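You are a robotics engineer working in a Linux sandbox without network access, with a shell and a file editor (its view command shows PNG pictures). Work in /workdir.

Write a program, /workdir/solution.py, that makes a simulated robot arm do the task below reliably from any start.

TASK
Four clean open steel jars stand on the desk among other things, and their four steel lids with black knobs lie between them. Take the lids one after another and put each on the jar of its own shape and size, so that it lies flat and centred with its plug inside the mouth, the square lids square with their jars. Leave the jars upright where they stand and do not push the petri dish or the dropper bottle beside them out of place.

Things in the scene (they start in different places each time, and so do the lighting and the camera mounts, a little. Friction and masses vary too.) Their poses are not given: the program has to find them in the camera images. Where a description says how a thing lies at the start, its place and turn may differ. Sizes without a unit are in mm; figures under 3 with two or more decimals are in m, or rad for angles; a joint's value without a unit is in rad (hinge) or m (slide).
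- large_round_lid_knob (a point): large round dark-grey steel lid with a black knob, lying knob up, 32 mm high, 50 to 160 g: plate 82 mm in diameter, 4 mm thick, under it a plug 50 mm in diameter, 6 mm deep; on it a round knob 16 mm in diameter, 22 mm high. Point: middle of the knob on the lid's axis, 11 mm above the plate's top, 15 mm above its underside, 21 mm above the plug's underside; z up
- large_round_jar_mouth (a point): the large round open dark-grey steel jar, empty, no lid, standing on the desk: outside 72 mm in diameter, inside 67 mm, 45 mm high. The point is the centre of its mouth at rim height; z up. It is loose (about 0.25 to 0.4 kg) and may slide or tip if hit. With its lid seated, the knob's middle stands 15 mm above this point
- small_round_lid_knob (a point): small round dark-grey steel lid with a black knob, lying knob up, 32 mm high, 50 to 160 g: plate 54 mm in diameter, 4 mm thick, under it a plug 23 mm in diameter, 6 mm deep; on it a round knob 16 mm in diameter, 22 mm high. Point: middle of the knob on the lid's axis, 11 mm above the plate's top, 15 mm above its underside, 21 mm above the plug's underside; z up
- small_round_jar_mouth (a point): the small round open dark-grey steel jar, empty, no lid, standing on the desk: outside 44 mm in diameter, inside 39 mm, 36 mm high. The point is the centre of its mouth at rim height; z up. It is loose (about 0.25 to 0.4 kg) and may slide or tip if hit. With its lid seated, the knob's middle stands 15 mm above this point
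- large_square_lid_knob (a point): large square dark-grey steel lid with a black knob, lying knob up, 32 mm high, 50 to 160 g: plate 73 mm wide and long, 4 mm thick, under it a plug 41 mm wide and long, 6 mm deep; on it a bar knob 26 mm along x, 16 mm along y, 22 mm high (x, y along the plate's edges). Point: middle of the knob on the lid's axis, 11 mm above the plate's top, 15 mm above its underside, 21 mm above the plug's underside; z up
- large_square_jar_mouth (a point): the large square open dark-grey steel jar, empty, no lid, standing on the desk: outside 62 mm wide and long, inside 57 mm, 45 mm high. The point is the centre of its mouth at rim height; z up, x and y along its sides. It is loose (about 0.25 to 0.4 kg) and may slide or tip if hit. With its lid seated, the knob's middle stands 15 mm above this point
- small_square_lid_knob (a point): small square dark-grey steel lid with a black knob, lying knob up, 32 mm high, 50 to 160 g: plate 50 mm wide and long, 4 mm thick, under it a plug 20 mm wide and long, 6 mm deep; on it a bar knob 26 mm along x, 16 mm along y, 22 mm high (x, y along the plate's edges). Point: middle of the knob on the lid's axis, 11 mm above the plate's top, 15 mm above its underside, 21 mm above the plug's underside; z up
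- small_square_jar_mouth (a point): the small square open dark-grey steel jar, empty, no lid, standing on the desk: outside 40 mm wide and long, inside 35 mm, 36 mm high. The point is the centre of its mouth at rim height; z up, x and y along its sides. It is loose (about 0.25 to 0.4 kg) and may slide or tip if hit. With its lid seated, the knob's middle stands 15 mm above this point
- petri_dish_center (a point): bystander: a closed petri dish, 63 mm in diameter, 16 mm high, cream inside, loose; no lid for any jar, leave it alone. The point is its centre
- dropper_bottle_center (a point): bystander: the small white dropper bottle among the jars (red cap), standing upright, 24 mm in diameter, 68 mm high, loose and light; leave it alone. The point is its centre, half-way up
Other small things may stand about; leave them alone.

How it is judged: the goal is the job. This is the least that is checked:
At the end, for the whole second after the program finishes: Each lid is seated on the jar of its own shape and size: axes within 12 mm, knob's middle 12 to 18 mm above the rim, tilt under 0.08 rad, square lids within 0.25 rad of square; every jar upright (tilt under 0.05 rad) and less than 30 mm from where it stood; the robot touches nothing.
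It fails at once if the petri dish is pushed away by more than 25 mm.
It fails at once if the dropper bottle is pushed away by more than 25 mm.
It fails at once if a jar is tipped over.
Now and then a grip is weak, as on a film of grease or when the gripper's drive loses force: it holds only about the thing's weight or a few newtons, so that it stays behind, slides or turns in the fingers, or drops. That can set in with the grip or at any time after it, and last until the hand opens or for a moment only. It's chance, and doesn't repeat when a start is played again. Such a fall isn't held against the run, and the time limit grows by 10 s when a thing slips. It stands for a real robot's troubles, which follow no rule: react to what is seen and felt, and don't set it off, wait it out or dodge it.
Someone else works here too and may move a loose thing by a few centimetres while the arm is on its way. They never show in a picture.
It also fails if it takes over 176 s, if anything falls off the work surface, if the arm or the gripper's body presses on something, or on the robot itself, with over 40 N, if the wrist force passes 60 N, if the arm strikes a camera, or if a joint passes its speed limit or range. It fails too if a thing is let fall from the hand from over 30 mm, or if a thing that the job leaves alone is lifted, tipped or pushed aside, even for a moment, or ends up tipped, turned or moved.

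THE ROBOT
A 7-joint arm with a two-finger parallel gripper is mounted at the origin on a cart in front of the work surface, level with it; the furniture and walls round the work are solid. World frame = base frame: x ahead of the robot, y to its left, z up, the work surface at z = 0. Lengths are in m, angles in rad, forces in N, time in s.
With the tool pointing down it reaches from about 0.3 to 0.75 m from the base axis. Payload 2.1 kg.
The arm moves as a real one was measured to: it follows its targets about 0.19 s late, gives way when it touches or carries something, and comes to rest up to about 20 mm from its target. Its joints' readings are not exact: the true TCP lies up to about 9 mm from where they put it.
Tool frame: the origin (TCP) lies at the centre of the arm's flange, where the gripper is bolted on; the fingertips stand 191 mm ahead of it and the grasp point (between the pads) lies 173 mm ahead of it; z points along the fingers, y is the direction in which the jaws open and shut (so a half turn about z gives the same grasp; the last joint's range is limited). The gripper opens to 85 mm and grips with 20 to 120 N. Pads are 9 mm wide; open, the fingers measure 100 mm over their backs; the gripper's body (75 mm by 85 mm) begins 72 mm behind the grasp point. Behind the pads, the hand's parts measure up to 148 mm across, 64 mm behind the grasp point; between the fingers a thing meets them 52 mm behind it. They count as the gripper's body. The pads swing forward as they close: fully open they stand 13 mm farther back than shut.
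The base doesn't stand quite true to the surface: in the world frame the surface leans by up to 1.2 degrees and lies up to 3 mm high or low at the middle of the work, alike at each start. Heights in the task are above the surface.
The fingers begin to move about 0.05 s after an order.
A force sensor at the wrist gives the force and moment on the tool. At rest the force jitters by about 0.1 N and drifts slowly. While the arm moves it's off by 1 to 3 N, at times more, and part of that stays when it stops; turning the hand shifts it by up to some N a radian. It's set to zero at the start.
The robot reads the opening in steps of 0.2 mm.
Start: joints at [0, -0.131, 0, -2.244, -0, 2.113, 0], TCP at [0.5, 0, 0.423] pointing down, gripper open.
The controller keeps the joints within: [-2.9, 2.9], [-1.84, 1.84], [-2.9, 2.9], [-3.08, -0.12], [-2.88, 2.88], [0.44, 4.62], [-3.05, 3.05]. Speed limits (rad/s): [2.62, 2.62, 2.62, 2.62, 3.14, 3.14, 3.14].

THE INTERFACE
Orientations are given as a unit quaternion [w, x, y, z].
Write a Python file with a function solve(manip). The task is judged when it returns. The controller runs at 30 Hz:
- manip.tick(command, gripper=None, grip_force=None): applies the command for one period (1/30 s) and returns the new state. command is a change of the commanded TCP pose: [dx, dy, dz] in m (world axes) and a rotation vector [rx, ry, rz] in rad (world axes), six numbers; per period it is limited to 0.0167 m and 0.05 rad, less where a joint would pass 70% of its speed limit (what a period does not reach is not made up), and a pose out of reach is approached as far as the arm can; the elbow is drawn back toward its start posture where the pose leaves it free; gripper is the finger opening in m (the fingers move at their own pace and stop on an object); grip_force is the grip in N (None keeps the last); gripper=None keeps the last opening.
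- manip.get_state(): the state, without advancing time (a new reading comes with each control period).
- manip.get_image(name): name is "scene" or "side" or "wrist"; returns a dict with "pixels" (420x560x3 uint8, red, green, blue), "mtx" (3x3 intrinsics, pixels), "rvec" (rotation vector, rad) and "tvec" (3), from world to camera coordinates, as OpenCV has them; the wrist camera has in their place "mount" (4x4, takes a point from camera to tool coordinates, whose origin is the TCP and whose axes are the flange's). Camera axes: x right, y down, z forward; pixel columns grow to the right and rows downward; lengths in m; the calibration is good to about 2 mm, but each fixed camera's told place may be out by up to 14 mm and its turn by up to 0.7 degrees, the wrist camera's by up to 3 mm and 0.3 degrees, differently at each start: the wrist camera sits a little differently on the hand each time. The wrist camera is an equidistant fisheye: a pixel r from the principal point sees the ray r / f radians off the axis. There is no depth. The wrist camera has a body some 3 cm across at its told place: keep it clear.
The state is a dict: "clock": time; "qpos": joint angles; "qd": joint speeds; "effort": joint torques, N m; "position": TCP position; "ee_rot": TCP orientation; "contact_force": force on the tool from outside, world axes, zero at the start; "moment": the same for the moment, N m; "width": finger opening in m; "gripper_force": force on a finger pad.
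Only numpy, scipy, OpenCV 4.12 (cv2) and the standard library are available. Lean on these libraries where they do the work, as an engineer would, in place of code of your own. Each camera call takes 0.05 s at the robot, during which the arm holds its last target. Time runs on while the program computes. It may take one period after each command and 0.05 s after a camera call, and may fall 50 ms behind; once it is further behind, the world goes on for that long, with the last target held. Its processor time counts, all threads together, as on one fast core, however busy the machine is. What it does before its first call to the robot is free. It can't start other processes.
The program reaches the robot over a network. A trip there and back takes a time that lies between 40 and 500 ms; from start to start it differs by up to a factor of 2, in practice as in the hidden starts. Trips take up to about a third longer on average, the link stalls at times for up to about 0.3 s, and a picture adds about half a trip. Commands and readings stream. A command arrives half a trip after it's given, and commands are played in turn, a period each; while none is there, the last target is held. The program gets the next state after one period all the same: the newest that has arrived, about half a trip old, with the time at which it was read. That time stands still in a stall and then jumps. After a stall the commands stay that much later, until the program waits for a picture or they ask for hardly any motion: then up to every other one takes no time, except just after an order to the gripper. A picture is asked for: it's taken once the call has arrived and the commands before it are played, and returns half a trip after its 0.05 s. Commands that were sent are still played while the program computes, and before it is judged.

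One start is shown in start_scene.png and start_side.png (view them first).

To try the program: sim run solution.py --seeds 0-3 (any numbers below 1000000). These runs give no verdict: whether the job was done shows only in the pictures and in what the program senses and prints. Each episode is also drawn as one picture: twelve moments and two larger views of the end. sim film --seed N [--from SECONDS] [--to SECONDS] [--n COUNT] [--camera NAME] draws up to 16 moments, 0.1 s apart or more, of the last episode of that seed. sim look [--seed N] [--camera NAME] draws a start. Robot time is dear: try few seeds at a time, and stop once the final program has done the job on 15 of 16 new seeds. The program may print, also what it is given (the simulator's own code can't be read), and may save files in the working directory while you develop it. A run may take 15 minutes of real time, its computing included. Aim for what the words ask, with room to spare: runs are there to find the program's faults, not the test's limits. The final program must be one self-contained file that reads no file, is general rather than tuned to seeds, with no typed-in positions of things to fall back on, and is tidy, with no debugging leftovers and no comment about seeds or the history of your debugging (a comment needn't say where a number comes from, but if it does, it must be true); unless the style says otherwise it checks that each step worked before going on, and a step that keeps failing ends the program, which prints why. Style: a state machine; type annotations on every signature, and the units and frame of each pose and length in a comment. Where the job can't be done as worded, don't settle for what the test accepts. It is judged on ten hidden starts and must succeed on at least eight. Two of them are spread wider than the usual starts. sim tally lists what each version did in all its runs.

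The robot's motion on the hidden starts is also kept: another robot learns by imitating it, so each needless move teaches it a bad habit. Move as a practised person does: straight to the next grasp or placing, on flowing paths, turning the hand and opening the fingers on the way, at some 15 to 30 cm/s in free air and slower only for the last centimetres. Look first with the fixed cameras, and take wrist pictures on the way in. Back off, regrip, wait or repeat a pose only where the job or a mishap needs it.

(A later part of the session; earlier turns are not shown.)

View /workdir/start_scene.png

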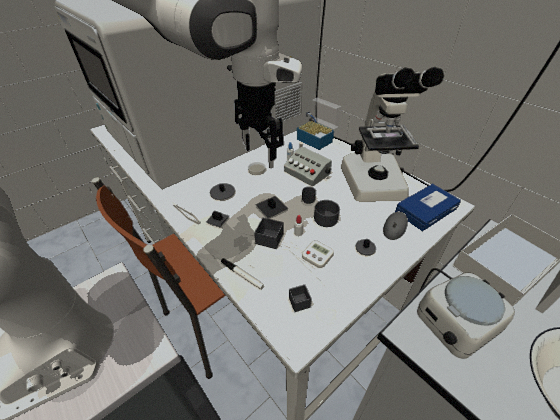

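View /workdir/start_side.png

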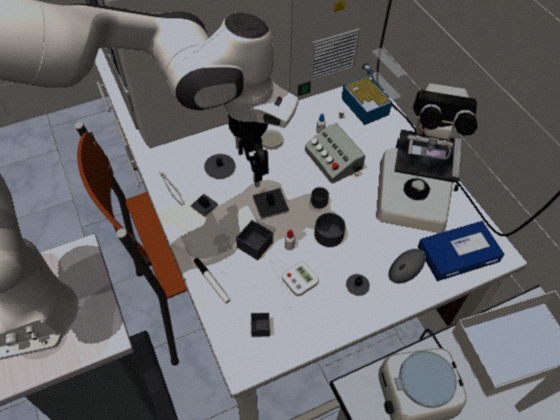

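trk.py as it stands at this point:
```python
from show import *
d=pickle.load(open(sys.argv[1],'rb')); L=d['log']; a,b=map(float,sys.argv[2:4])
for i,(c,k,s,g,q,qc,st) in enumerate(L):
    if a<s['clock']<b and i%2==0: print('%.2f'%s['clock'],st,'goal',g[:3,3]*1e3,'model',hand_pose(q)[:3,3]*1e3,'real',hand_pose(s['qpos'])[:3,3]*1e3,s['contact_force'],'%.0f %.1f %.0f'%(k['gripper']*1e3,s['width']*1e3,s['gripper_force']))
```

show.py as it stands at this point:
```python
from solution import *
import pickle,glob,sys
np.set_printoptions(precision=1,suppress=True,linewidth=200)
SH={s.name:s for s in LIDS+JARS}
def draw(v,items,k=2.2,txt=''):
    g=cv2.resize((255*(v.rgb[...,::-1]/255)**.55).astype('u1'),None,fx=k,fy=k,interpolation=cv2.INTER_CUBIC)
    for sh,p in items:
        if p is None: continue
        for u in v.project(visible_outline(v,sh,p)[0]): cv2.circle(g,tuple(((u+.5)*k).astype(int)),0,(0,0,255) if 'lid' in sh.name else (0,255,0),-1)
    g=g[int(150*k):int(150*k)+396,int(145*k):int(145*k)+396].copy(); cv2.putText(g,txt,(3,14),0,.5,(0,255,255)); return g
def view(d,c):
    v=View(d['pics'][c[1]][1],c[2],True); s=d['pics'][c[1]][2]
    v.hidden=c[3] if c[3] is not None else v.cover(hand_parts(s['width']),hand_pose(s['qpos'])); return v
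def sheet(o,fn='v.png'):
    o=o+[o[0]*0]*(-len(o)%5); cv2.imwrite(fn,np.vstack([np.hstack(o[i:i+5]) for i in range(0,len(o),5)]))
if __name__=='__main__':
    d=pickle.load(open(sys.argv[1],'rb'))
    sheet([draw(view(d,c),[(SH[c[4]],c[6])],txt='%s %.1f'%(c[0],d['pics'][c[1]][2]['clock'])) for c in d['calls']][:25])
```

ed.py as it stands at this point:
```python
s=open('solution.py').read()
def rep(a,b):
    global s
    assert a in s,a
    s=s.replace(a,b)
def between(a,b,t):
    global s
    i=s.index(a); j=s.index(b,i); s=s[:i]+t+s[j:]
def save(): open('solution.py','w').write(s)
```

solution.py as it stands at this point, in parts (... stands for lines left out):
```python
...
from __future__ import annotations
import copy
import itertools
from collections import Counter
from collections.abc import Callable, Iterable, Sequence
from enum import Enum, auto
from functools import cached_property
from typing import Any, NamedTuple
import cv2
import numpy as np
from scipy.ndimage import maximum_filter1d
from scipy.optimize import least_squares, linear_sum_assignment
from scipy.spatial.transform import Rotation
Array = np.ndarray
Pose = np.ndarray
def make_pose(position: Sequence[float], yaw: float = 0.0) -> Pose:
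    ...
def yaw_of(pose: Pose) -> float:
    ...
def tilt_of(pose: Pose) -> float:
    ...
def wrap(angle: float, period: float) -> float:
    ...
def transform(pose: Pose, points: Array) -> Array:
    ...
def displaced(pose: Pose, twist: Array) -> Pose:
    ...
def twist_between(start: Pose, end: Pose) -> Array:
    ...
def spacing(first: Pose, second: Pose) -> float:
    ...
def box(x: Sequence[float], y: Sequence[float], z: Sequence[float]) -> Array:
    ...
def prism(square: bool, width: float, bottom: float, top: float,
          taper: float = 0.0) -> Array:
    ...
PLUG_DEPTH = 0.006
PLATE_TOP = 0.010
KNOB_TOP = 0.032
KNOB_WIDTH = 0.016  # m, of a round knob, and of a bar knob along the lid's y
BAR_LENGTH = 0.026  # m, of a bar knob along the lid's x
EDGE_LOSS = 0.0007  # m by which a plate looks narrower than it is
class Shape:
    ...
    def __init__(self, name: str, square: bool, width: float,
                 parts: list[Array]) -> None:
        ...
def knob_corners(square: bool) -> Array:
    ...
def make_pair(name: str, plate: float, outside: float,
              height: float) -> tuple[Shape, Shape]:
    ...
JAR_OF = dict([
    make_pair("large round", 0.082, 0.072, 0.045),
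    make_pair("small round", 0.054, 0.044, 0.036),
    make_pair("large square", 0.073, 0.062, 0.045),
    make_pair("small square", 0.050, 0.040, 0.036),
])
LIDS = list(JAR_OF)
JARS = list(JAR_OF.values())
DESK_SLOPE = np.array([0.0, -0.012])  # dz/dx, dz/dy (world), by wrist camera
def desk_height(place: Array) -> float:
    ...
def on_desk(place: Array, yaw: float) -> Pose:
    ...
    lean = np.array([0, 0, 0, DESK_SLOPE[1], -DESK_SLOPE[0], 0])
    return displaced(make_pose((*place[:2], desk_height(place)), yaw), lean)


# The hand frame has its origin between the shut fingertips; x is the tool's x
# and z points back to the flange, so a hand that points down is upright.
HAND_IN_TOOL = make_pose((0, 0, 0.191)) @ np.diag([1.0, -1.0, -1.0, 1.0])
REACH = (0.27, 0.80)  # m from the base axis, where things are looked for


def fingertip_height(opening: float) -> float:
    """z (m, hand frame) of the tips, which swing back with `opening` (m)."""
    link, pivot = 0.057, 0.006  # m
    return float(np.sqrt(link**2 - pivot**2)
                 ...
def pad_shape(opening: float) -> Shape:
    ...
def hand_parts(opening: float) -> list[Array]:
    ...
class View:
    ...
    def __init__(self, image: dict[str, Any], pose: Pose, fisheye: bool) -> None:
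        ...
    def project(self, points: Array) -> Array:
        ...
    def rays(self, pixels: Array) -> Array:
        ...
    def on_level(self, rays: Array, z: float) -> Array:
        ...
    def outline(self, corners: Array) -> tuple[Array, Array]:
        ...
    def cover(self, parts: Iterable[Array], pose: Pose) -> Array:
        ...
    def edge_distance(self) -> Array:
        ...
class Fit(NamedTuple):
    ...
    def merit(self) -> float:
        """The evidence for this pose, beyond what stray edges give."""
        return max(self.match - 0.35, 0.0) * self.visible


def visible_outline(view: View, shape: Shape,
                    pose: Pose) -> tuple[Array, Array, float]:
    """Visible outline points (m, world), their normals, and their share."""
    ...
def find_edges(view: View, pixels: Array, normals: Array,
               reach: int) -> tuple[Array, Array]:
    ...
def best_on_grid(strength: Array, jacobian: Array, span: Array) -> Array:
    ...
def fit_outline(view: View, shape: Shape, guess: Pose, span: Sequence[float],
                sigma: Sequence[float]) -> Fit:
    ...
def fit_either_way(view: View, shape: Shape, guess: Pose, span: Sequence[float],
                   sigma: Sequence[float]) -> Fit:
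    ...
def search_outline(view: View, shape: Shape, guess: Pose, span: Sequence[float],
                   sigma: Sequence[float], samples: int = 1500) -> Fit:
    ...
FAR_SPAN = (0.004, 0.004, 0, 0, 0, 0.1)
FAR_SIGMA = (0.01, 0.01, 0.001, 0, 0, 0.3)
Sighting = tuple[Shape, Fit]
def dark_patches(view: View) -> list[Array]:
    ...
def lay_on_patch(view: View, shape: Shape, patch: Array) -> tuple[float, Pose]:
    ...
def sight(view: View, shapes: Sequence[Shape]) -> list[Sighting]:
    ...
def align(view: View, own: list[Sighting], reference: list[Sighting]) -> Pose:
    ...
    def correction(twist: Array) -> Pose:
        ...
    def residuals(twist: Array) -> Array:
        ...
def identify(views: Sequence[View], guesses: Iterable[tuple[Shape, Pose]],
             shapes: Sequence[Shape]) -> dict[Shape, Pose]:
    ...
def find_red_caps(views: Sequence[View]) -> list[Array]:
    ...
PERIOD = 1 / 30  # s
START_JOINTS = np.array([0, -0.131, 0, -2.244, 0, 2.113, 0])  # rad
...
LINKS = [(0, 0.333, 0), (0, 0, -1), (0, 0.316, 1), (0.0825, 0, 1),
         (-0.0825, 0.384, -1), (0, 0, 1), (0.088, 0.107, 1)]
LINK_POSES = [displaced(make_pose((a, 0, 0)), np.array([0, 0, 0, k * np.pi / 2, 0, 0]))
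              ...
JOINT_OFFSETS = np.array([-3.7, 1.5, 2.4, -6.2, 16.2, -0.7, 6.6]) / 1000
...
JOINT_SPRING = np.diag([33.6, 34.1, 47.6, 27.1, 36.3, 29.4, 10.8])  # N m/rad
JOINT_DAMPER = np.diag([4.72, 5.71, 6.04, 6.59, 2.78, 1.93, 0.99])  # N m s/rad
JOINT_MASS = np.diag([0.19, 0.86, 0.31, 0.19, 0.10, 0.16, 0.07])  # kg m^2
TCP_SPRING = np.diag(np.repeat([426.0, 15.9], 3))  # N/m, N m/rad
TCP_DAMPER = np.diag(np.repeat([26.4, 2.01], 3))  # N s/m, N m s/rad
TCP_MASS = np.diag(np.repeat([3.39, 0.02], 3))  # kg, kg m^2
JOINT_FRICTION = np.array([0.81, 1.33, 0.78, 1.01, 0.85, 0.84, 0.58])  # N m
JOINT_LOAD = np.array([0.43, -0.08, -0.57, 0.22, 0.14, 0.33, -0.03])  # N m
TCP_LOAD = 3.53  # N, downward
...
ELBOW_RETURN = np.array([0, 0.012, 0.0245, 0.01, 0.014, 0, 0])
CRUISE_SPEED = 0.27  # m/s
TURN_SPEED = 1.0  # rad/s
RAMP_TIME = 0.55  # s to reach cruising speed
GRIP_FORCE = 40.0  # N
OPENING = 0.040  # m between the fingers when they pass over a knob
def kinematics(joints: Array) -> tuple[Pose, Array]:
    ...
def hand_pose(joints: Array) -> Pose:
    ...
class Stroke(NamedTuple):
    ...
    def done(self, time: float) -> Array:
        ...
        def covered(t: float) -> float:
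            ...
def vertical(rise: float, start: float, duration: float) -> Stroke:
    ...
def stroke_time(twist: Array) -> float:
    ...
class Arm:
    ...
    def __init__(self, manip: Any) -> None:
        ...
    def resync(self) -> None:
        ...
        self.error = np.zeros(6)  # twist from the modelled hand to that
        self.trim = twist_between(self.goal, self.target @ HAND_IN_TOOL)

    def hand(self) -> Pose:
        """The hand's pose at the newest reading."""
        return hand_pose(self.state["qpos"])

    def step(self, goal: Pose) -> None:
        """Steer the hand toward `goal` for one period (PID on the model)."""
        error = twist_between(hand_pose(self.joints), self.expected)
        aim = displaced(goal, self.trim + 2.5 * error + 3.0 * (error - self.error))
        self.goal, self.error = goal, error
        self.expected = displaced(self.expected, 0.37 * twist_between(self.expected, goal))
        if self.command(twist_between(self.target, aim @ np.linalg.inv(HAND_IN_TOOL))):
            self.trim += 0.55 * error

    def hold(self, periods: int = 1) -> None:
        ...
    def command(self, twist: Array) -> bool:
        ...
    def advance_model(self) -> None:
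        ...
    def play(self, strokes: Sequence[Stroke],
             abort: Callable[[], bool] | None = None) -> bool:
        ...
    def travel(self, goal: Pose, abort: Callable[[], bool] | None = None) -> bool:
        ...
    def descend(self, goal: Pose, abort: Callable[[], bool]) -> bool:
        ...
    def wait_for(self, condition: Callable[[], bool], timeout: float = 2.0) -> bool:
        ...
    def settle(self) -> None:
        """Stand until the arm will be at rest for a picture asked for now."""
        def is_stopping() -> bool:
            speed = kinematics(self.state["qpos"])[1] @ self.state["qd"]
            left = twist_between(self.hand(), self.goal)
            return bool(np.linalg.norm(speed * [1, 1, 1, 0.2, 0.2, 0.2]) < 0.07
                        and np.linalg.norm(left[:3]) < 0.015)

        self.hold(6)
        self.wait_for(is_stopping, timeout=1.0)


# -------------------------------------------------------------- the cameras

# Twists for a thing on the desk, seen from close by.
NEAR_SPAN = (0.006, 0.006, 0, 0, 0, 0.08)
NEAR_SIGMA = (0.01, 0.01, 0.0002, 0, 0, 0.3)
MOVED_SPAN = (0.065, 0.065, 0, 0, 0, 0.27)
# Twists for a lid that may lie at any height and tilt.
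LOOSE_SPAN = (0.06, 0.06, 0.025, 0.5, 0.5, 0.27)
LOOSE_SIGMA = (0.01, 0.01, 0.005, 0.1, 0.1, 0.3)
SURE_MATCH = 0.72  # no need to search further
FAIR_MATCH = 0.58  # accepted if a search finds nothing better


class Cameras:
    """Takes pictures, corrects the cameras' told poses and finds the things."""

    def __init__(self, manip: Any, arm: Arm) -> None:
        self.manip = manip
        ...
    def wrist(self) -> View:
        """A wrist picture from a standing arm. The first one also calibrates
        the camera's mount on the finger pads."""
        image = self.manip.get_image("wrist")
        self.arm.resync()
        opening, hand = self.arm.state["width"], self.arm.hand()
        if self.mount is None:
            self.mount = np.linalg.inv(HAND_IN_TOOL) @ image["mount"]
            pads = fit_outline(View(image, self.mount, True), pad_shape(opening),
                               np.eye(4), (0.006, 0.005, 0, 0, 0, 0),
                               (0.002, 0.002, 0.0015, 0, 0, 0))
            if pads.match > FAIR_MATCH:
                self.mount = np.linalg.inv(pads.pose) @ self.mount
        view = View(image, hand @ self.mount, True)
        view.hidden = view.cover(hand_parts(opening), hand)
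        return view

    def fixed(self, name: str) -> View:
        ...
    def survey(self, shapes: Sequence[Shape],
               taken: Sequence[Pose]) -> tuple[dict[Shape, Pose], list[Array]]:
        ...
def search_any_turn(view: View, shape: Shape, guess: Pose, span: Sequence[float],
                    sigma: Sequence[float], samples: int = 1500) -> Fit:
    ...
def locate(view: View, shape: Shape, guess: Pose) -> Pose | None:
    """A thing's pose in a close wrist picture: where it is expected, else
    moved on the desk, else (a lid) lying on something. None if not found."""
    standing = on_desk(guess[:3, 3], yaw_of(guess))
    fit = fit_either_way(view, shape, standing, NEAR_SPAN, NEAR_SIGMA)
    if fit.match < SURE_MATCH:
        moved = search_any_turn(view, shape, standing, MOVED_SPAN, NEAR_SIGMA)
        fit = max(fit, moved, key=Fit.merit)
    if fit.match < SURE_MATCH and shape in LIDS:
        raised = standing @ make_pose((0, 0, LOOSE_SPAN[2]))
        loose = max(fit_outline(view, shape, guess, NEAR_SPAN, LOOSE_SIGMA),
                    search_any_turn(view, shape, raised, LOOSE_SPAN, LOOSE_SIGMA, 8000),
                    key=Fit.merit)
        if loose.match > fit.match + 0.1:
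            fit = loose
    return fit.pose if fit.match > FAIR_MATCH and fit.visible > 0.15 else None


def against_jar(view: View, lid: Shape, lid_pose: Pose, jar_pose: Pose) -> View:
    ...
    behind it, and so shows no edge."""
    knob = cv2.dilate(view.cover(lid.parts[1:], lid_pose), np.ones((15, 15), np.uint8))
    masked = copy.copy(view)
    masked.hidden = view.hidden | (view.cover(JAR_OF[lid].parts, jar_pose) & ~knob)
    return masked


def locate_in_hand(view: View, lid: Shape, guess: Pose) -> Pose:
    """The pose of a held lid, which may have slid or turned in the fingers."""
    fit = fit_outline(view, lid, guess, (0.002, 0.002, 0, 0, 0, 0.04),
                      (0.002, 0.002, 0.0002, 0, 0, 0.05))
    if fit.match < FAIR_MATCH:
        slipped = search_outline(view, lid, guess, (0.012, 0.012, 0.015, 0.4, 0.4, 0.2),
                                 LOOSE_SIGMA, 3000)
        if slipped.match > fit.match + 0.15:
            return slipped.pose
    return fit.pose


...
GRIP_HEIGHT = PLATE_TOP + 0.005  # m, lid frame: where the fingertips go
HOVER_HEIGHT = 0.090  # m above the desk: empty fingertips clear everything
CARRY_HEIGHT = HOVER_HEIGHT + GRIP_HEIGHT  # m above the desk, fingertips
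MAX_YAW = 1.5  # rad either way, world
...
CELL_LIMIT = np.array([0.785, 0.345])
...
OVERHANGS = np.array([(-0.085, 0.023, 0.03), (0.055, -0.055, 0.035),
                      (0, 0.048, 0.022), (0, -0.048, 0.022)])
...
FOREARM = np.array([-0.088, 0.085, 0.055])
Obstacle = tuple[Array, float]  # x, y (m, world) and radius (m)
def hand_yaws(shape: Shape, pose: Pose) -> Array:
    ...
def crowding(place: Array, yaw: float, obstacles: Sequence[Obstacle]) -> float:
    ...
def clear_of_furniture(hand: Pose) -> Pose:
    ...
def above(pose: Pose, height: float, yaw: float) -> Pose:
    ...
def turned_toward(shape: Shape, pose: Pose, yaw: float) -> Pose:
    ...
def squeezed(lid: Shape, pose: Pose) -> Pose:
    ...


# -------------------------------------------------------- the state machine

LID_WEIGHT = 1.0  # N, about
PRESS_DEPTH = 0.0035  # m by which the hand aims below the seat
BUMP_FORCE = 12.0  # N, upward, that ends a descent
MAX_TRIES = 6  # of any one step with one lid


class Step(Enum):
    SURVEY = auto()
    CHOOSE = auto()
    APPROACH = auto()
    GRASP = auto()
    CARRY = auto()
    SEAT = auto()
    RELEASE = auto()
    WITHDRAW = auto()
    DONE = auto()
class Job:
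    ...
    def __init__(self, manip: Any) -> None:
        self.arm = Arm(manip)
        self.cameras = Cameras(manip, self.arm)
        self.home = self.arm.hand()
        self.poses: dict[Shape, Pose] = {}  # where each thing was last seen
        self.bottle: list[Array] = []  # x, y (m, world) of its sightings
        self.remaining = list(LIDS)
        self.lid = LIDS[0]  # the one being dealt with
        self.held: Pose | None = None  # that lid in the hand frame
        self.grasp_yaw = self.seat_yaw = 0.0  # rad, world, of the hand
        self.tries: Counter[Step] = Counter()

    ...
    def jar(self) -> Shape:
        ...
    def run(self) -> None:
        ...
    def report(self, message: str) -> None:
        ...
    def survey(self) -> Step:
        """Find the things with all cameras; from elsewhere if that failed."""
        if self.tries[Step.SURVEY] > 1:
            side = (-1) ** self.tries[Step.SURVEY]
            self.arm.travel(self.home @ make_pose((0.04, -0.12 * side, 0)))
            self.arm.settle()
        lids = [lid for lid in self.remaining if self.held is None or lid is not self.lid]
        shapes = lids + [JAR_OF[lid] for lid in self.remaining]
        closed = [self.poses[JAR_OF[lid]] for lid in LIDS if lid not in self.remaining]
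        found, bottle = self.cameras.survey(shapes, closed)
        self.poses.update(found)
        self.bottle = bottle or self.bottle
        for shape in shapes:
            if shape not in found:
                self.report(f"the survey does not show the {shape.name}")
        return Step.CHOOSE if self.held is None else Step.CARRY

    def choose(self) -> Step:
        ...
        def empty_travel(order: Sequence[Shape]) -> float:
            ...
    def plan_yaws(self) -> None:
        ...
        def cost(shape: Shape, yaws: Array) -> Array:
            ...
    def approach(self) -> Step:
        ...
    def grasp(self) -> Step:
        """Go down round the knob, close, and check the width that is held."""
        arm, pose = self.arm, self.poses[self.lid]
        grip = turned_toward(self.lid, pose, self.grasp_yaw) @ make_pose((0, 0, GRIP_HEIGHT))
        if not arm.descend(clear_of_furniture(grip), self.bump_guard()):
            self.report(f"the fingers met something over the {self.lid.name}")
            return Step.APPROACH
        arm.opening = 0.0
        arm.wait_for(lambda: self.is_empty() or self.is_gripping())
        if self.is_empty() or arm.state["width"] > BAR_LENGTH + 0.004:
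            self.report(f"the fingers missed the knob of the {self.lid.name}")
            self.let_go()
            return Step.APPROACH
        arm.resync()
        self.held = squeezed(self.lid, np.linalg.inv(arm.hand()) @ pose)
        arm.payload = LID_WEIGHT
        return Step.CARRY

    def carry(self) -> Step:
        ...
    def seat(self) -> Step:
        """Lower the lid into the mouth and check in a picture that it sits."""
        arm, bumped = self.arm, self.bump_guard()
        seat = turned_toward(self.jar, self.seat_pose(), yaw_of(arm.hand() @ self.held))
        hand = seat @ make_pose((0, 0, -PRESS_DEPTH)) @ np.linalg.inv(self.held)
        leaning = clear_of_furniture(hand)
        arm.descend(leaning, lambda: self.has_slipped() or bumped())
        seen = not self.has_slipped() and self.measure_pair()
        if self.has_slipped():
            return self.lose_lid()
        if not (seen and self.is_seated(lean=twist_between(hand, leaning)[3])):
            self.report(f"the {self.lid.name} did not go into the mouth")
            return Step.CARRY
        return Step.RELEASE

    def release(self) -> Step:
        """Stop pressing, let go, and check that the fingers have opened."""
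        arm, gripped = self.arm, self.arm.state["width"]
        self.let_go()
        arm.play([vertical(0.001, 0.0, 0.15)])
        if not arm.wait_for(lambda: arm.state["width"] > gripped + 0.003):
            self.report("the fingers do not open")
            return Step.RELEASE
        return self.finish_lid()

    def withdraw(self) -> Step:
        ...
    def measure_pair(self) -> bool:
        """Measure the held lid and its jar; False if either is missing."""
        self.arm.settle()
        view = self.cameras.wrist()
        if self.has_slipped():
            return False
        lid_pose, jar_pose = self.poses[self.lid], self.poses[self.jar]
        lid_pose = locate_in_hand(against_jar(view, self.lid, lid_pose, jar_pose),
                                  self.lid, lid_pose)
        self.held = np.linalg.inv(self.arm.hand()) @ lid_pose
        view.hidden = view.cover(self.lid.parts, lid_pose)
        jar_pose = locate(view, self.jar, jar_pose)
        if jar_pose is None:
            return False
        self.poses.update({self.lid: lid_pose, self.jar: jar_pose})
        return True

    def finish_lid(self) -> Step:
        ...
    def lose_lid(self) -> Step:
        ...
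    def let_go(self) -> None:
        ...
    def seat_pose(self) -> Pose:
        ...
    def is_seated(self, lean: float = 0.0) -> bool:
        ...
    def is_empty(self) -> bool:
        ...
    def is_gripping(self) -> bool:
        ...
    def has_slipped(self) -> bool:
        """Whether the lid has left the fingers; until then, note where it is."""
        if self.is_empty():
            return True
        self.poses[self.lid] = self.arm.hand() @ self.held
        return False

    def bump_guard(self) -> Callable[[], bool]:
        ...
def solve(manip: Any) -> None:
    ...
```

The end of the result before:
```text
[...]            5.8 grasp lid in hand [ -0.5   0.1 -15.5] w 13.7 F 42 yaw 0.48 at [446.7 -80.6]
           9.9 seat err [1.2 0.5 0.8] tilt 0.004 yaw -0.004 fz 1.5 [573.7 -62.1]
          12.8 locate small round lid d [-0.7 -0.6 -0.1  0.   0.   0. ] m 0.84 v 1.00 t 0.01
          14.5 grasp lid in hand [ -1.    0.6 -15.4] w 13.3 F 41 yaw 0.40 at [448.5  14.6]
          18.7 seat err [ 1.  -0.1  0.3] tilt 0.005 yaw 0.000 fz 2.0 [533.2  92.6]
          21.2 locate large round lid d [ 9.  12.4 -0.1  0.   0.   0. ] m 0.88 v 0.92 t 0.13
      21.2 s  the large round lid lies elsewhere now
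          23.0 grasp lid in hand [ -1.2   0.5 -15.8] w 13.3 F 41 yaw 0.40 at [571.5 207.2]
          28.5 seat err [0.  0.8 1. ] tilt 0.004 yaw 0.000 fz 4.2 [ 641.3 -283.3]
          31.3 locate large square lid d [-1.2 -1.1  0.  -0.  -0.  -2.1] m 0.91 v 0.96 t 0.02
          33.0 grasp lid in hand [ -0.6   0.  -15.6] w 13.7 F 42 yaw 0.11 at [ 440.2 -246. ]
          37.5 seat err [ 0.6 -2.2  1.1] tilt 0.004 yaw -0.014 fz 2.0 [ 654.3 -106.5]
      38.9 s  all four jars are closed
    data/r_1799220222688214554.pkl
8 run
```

```bash
cd /workdir; grep drawn last.log; python3 trk.py data/r_1799220078943272836.pkl 22.6 24.3 | cut -d' ' -f1,2,3- | sed 's/model.*real/real/'; python3 - <<E
from show import *
d=pickle.load(open('data/r_1799220067183635486.pkl','rb'))
print([('%.1f %.1f %.0f'%(x[2]['clock'],x[2]['width']*1e3,x[2]['gripper_force'])) for x in d['log'][::2] if 23.3<x[2]['clock']<28])
for f in sorted(glob.glob('data/r_179922*')):
    d=pickle.load(open(f,'rb'))
    print([('%.0f'%(hand_pose(s['qpos'])[1,3]*1e3),'%.1f'%s['effort'][0]) for n,im,s,st,i in d['pics'] if hand_pose(s['qpos'])[1,3]>.22])
E
```

```bash
cd /workdir; cat > ends.py <<'E'
import re,cv2,numpy as np,sys
o=[]
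for s,f in re.findall(r'seed (\d+) drawn, picture: (\S+)',open(sys.argv[1]).read()):
    g=cv2.resize(cv2.imread(f)[675+60:675+400,600+160:600+500],None,fx=1.45,fy=1.45,interpolation=cv2.INTER_CUBIC); g=(255*(g/255)**.7).astype('u1'); cv2.putText(g,s,(5,25),0,.9,(0,0,255),2); o.append(g)
o+=[o[0]*0]*(-len(o)%4); cv2.imwrite('v.png',np.vstack([np.hstack(o[i:i+4]) for i in range(0,len(o),4)]))
E
python3 ends.py last.log
```

View /workdir/v.png

```text
seed 1 drawn, picture: /workdir/pics/film_34_1.png
seed 2 drawn, picture: /workdir/pics/film_34_2.png
seed 3 drawn, picture: /workdir/pics/film_34_3.png
seed 4 drawn, picture: /workdir/pics/film_34_4.png
seed 5 drawn, picture: /workdir/pics/film_34_5.png
seed 6 drawn, picture: /workdir/pics/film_34_6.png
seed 7 drawn, picture: /workdir/pics/film_34_7.png
seed 8 drawn, picture: /workdir/pics/film_34_8.png
22.65 grasp goal [695.4 -32.7  15.5] real [695.2 -33.2  16.4] [-2.5 -0.8  0.5] 0 26.6 0
22.72 grasp goal [695.4 -32.7  15.5] real [695.4 -33.1  16.5] [-1.9 -0.8  0.6] 0 16.6 0
22.78 carry goal [695.6 -33.1  16.8] real [695.8 -33.   16.7] [-3.4 -0.4  6.3] 0 13.7 43
22.85 carry goal [695.6 -33.1  18.1] real [695.8 -33.   16.7] [-2.2 -0.8  1.2] 0 13.7 42
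22.92 carry goal [695.6 -33.1  22.7] real [695.8 -33.1  16.6] [-2.3 -0.7  1.5] 0 13.7 42
22.98 carry goal [695.6 -33.1  31.2] real [695.8 -33.   16.7] [-2.4 -0.7  2. ] 0 13.7 42
23.04 carry goal [695.6 -33.1  43.5] real [695.8 -33.   16.7] [-2.6 -0.6  2. ] 0 13.7 42
23.12 carry goal [695.6 -33.1  58.4] real [695.8 -33.   16.6] [-2.5 -0.7  2.4] 0 13.7 43
23.16 carry goal [695.5 -32.6  73.6] real [695.8 -33.1  16.6] [-2.7 -0.7  2.5] 0 13.7 43
23.24 carry goal [694.8 -30.4  86.8] real [695.8 -33.1  16.6] [-2.2 -0.7 -0.9] 0 15.3 15
23.31 carry goal [693.3 -25.6  96.3] real [696.6 -33.2  18.2] [-2.5 -0.8 -2. ] 0 15.3 14
23.38 carry goal [690.8 -17.8 101.8] real [697.3 -33.4  23.5] [-2.8 -0.9 -2.6] 0 15.3 12
23.43 carry goal [687.4  -6.9 103.8] real [697.3 -33.5  32.3] [-2.5  0.1 -2.9] 0 14.3 14
23.52 carry goal [683.5   5.3 104.2] real [697.5 -33.6  51.1] [-1.7 -1.2 -1.8] 0 0.3 0
23.58 carry goal [680.4  14.9 104.4] real [697.8 -33.2  68.7] [-3.8 -1.2  0.8] 0 0.0 0
23.65 carry goal [678.2  22.  104.7] real [697.5 -31.8  85.1] [-3.7 -1.4  1.4] 0 0.0 0
23.72 carry goal [676.8  26.5 104.8] real [696.9 -28.2  97.9] [-3.  -2.8  1.2] 0 0.0 0
23.78 carry goal [676.2  28.4 104.8] real [695.8 -21.3 105.7] [-1.1 -3.   2.6] 0 0.0 0
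23.85 approach goal [676.2  28.4 104.8] real [692.4 -10.4 108.3] [-1.4 -2.3  1.2] 40 0.0 0
23.92 approach goal [676.5  27.4 104.6] real [686.6   2.5 108. ] [-2.3 -1.7  0.4] 40 0.0 0
23.98 approach goal [677.7  24.  103.8] real [682.5  12.9 107.2] [-0.5  1.4  0.7] 40 0.0 0
24.05 approach goal [679.8  17.7 102.3] real [678.8  22.5 106.5] [-1.7  1.1  0.1] 40 0.0 0
24.11 approach goal [682.9   8.7 100.2] real [676.9  27.2 106.3] [-1.8  0.4  0.2] 40 0.0 0
24.18 approach goal [686.6  -2.   97.6] real [676.   30.2 106.2] [-1.7  0.3  0.8] 40 7.2 0
24.25 approach goal [690.3 -12.8  95.1] real [676.   30.4 106.1] [-1.1 -0.4  0.6] 40 17.2 0
['23.4 32.8 0', '23.4 21.6 0', '23.5 13.3 41', '23.5 13.3 41', '23.6 13.3 41', '23.7 13.3 41', '23.8 13.3 41', '23.8 13.3 41', '23.9 13.3 41', '23.9 13.3 41', '24.0 13.3 41', '24.1 13.3 41', '24.1 13.3 41', '24.2 13.3 41', '24.2 13.3 41', '24.4 13.3 41', '24.4 13.3 41', '24.5 13.3 41', '24.6 13.3 41', '24.6 13.3 41', '24.7 13.3 41', '24.7 13.3 41', '24.8 13.3 41', '24.9 13.3 41', '24.9 13.3 41', '25.0 13.3 41', '25.1 13.3 41', '25.7 13.3 41', '25.7 13.3 41', '25.8 13.3 41', '25.9 13.3 41', '25.9 13.3 41', '26.0 13.3 41', '26.1 13.3 41', '26.2 13.3 41', '26.2 13.3 41', '26.3 13.3 41', '26.4 13.3 41', '26.4 13.3 41', '26.5 13.3 41', '26.6 13.3 41', '26.6 13.3 41', '26.7 13.3 41', '26.8 13.3 41', '26.8 15.1 9', '26.9 13.7 26', '26.9 12.7 45', '27.6 12.7 45', '27.6 12.7 45', '27.7 12.7 45', '27.8 12.7 45', '27.9 12.7 45', '27.9 14.2 21']
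[('226', '0.1')]
[('222', '0.4')]
[('239', '0.9'), ('243', '1.1'), ('243', '1.0'), ('243', '1.0'), ('243', '1.0')]
[('273', '1.2')]
[('273', '0.9'), ('272', '1.1'), ('244', '0.9'), ('243', '0.8')]
[]
[('305', '0.9')]
[('226', '1.0')]
```

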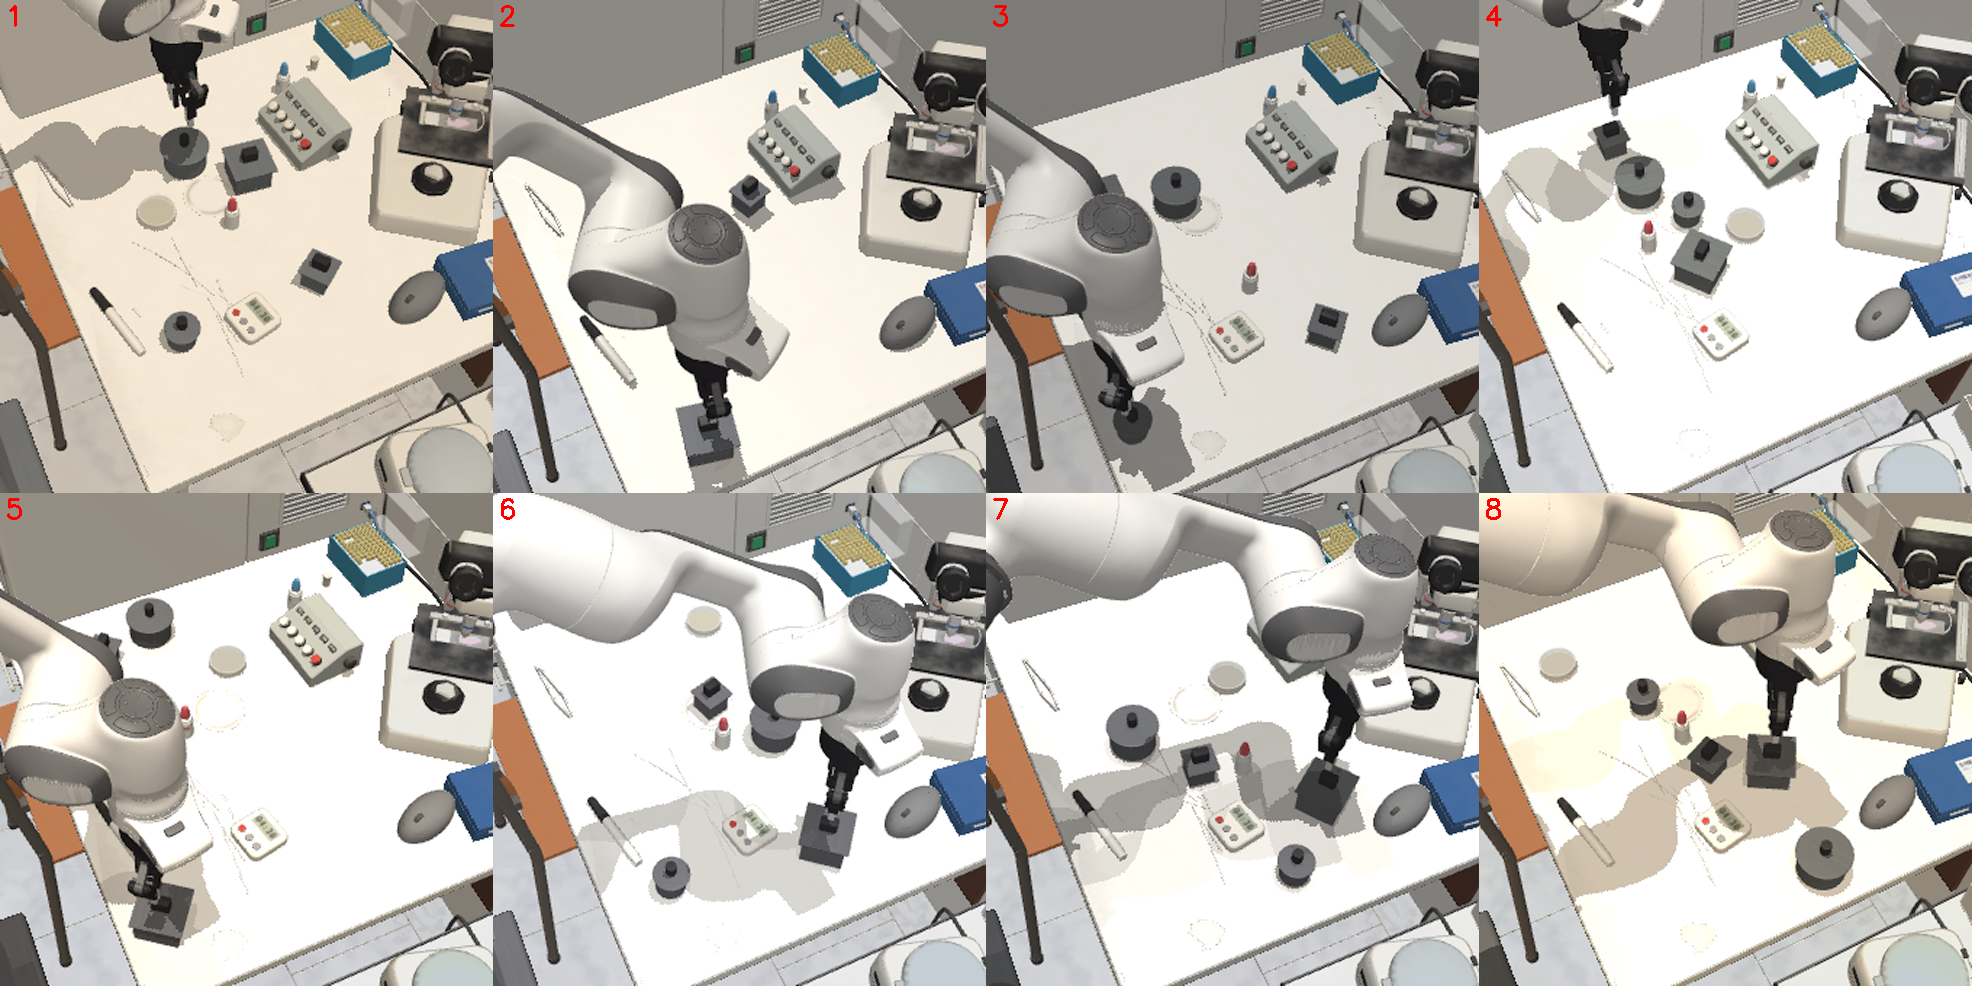

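```bash
cd /workdir; python3 - <<'E'
from ed import *
rep("REACH = (0.27, 0.80)","REACH = (0.25, 0.84)")
rep('''        fit = max(fit, moved, key=Fit.merit)
''','''        if moved.is_fair() and (moved.match > fit.match + 0.08 or not fit.is_fair()):
            fit = moved
''')
rep('''    if fit.match < SURE_MATCH:
        moved''','''    if fit.match < SURE_MATCH or not fit.is_fair():
        moved''')
rep("if fit.match > FAIR_MATCH and fit.visible > 0.15 else None","if fit.is_fair() else None")
rep('''SURE_MATCH = 0.72  # no need to search further
FAIR_MATCH = 0.58  # accepted if a search finds nothing better
''','''SURE_MATCH = 0.72  # a fit this good needs no further search
''')
rep("if pads.match > FAIR_MATCH:","if pads.is_fair():")
rep('''* self.visible
''','''* self.visible

    def is_fair(self) -> bool:
        """Whether the fit can be acted on, if there is no better one."""
        return self.match > 0.58 and self.visible > 0.12
''')
rep("    if fit.match < FAIR_MATCH:\n        slipped","    if fit.match < SURE_MATCH:\n        slipped")
rep("if slipped.match > fit.match + 0.15:","if slipped.is_fair() and slipped.match > fit.match + 0.12:")
rep('''        view.hidden = view.cover(self.lid.parts, lid_pose)
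        jar_pose''','''        view.hidden = view.cover(self.lid.parts, lid_pose)
        self.poses[self.lid] = lid_pose
        jar_pose''')
rep("self.poses.update({self.lid: lid_pose, self.jar: jar_pose})","self.poses[self.jar] = jar_pose")
rep('''        lid_pose, jar_pose = self.poses[self.lid], self.poses[self.jar]
''','''        for shape, pose in self.poses.items():
            if shape not in (self.lid, self.jar) and spacing(pose, view.pose) < 0.25:
                view.hidden = view.cover(shape.parts, pose)
        lid_pose, jar_pose = self.poses[self.lid], self.poses[self.jar]
''')
rep('''        seen = not self.has_slipped() and self.measure_pair()
''','''        seen = not self.has_slipped() and self.measure_pair()
        # The lid may hide its jar: a second look from above then has to do.
        seen = seen or self.tries[Step.SEAT] > 1
''')
rep('''        self.let_go()
        return Step.APPROACH

    def let_go''','''        self.poses[self.lid][:2, 3] += FALL_TIME * self.lid_velocity
        self.let_go()
        return Step.APPROACH

    def let_go''')
rep('''        self.poses[self.lid] = self.arm.hand() @ self.held
''','''        self.poses[self.lid] = self.arm.hand() @ self.held
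        self.lid_velocity = self.arm.velocity()[:2]
''')
rep('''        self.grasp_yaw = self.seat_yaw = 0.0''','''        self.lid_velocity = np.zeros(2)  # m/s, world x and y, when last held
        self.grasp_yaw = self.seat_yaw = 0.0''')
rep("MAX_TRIES = 6","FALL_TIME = 0.15  # s for which a dropped lid flies on\nMAX_TRIES = 6")
rep('''    def step(self, goal''','''    def velocity(self) -> Array:
        """The TCP's twist per second at the newest reading."""
        return kinematics(self.state["qpos"])[1] @ self.state["qd"]

    def step(self, goal''')
between('''            speed = kinematics(self.state''',"\n        self.hold(6)",'''            speed = np.linalg.norm(self.velocity() * [1, 1, 1, 0.2, 0.2, 0.2])  # m/s
            left = np.linalg.norm(twist_between(self.hand(), self.goal)[:3])  # m
            return bool(speed < 0.07 and left < 0.015)
''')
rep('''        for shape in shapes:
            if shape not in found:
                self.report(f"the survey does not show the {shape.name}")
''','''        missing = [shape.name for shape in shapes if shape not in found]
        if missing:
            self.report(f"the survey does not show: {', '.join(missing)}")
        else:
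            self.tries[Step.SURVEY] = 0
''')
save()
E
cat > t5.py <<'E'
from show import *
import solution as S
np.set_printoptions(precision=2)
class M:
    def __init__(s,d,f): s.d=d; s.f=f
    def get_state(s): return s.d['state']
    def get_image(s,n): return dict(s.d[n],pixels=np.clip(s.f(s.d[n]['pixels']*1.),0,255).astype('u1'))
r=np.random.default_rng(0); F=dict(dark=lambda p:p*.45+r.normal(0,2,p.shape),haze=lambda p:p*.7+55+r.normal(0,2,p.shape),blur=lambda p:cv2.GaussianBlur(p,(0,0),.9)+r.normal(0,4,p.shape))
def sv(d,f): m=M(d,f); return Cameras(m,Arm(m)).survey(LIDS+JARS,[])
for fn in sorted(glob.glob('data/[ipq]_*.pkl')):
    d=pickle.load(open(fn,'rb')); a,b=sv(d,lambda p:p); o=[]
    for k,f in F.items():
        c,_=sv(d,f); o+=[(k,s.name,'missing' if s not in c else 'WRONG') for s in a if s not in c or spacing(a[s],c[s])>.008]
    print(len(a),np.array(b).round(2).tolist(),o)
for f in sorted(glob.glob('data/r_179922*'))[:3]:
    d=pickle.load(open(f,'rb'))
    for c in [c for c in d['calls'] if c[0]=='locate_in_hand'][::2]:
        v=view(d,c); print(c[4],[ (twist_between(c[6],locate_in_hand(v,SH[c[4]],displaced(c[6],np.array([0,0,z,0,0,0]))))[[0,2,4]]*1e3).round(1).tolist() for z in(.002,.003,.004,.006,.012)])
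    for c in [c for c in d['calls'] if 'jar' in c[4]][::2]:
        v=view(d,c); o=[locate(v,SH[c[4]],displaced(c[6],np.array([.035*np.cos(a),.035*np.sin(a),0,0,0,.3]))) for a in range(6)]; print(c[4],[None if p is None else round(spacing(p,c[6])*1e3,1) for p in o])
E
OMP_NUM_THREADS=1 python3 t5.py
```

```text
8 [[0.6, -0.07], [0.6, -0.07], [0.75, 0.07], [0.6, -0.07]] []
8 [[0.58, -0.0], [0.58, -0.0], [0.75, 0.07], [0.58, -0.0]] []
8 [[0.43, 0.08], [0.43, 0.08], [0.43, 0.08]] []
8 [[0.68, 0.04], [0.68, 0.04], [0.75, 0.06], [0.68, 0.04]] []
8 [[0.65, -0.12], [0.65, -0.12], [0.65, -0.12]] []
8 [[0.58, -0.01], [0.58, -0.01], [0.75, 0.07], [0.58, -0.01]] []
8 [[0.55, -0.08], [0.54, -0.08], [0.55, -0.08]] []
8 [[0.69, -0.13], [0.69, -0.13], [0.69, -0.13]] []
8 [[0.59, 0.01], [0.59, 0.01], [0.59, 0.01]] []
8 [[0.42, -0.06], [0.42, -0.06], [0.42, -0.06]] []
8 [[0.6, -0.01], [0.6, -0.01], [0.6, -0.01]] []
8 [[0.54, -0.02], [0.54, -0.02], [0.75, 0.07], [0.54, -0.02]] []
8 [[0.58, -0.06], [0.58, -0.07], [0.58, -0.07]] []
8 [[0.59, -0.02], [0.59, -0.02], [0.75, 0.07], [0.59, -0.02]] []
8 [[0.56, 0.01], [0.56, 0.01], [0.75, 0.07], [0.2, 0.31], [0.56, 0.01]] []
8 [[0.58, -0.07], [0.58, -0.07], [0.75, 0.06], [0.58, -0.07]] [('haze', 'small square lid', 'missing')]
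8 [[0.6, -0.09], [0.6, -0.09], [0.75, 0.06], [0.6, -0.09]] []
8 [[0.51, -0.08], [0.51, -0.08], [0.75, 0.07], [0.51, -0.08]] []
8 [[0.51, 0.03], [0.51, 0.03], [0.75, 0.07], [0.51, 0.03]] []
8 [[0.52, 0.05], [0.52, 0.05], [0.52, 0.05]] []
large round lid [[-0.6, -1.1, 83.1], [-0.6, -1.0, 82.0], [-0.8, -1.1, 95.0], [-0.5, -1.0, 66.7], [-0.7, -1.2, 87.4]]
large square lid [[-0.8, 1.9, -0.0], [0.1, 1.0, -35.6], [-0.4, 2.1, -31.4], [-0.4, 2.5, -40.3], [-0.4, 2.5, -41.6]]
small square lid [[-0.3, 2.0, -0.0], [-0.6, 3.0, -0.0], [-0.8, 3.9, -0.0], [0.4, 3.5, -90.2], [-0.2, 2.1, -16.1]]
small round lid [[-0.6, -1.4, 68.6], [-0.8, -1.6, 88.5], [-0.4, -1.3, 51.2], [-1.1, -1.5, 112.8], [-1.4, -1.3, 139.3]]
large round jar [0.0, 0.0, 0.1, 0.0, 0.1, 0.1]
large square jar [0.0, 0.1, 0.1, 0.0, 0.1, 0.1]
small square jar [0.0, 0.1, 0.1, 0.0, 0.1, 0.1]
small round jar [0.0, 0.1, 0.1, 0.0, 0.1, 0.1]
large round lid [[0.1, -0.8, 6.7], [-0.1, -0.8, 22.7], [-0.2, -0.9, 39.1], [-0.5, -1.1, 70.6], [-0.5, -1.1, 67.0]]
small square lid [[-0.6, 2.0, 0.0], [-1.0, 2.9, 0.0], [-1.3, 3.9, -0.0], [-1.4, 1.6, 77.0], [-1.6, 1.4, 89.7]]
small round lid [[-0.6, 1.9, 0.0], [-2.2, -0.6, 203.1], [-1.8, -0.5, 169.9], [-2.0, -0.6, 193.3], [-2.8, -0.6, 247.3]]
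large square lid [[0.6, 0.4, -43.6], [0.4, 0.2, -24.3], [0.6, 0.3, -43.4], [0.7, -0.2, -41.7], [0.4, -0.1, -18.6]]
large round jar [0.0, 0.1, 0.1, 0.0, 0.1, 0.1]
small square jar [0.0, 0.1, 0.1, 0.1, 0.1, 0.2]
small round jar [0.1, 0.2, 0.2, 0.1, 0.1, 0.1]
large square jar [0.0, 0.1, 0.1, 0.0, 0.1, 0.1]
large round lid [[-0.7, -1.0, 81.8], [0.6, 0.1, -61.5], [-0.1, -1.2, 30.9], [0.0, -1.0, 17.3], [0.3, -0.8, -6.3]]
large square lid [[-0.2, 0.1, 49.2], [0.1, 0.3, 5.2], [0.0, 0.2, 9.9], [0.1, 0.6, -0.3], [-0.0, 0.2, 15.0]]
small round lid [[-0.5, 1.9, 0.0], [-1.4, -1.2, 151.7], [-0.3, -0.8, 50.3], [-2.4, -0.9, 233.0], [-1.5, -1.3, 164.5]]
small square lid [[-0.6, 2.0, -0.0], [-0.9, 3.0, -0.0], [-1.2, 3.9, -0.0], [-1.0, 2.0, 36.7], [-1.6, 1.3, 88.8]]
large round jar [0.0, 0.1, 0.1, 0.0, 0.1, 0.1]
large square jar [0.1, 0.1, 0.1, 0.1, 0.1, 0.2]
small round jar [0.0, 0.1, 0.1, 0.0, 0.1, 0.1]
small square jar [0.0, 0.1, 0.1, 0.0, 0.1, 0.1]
```

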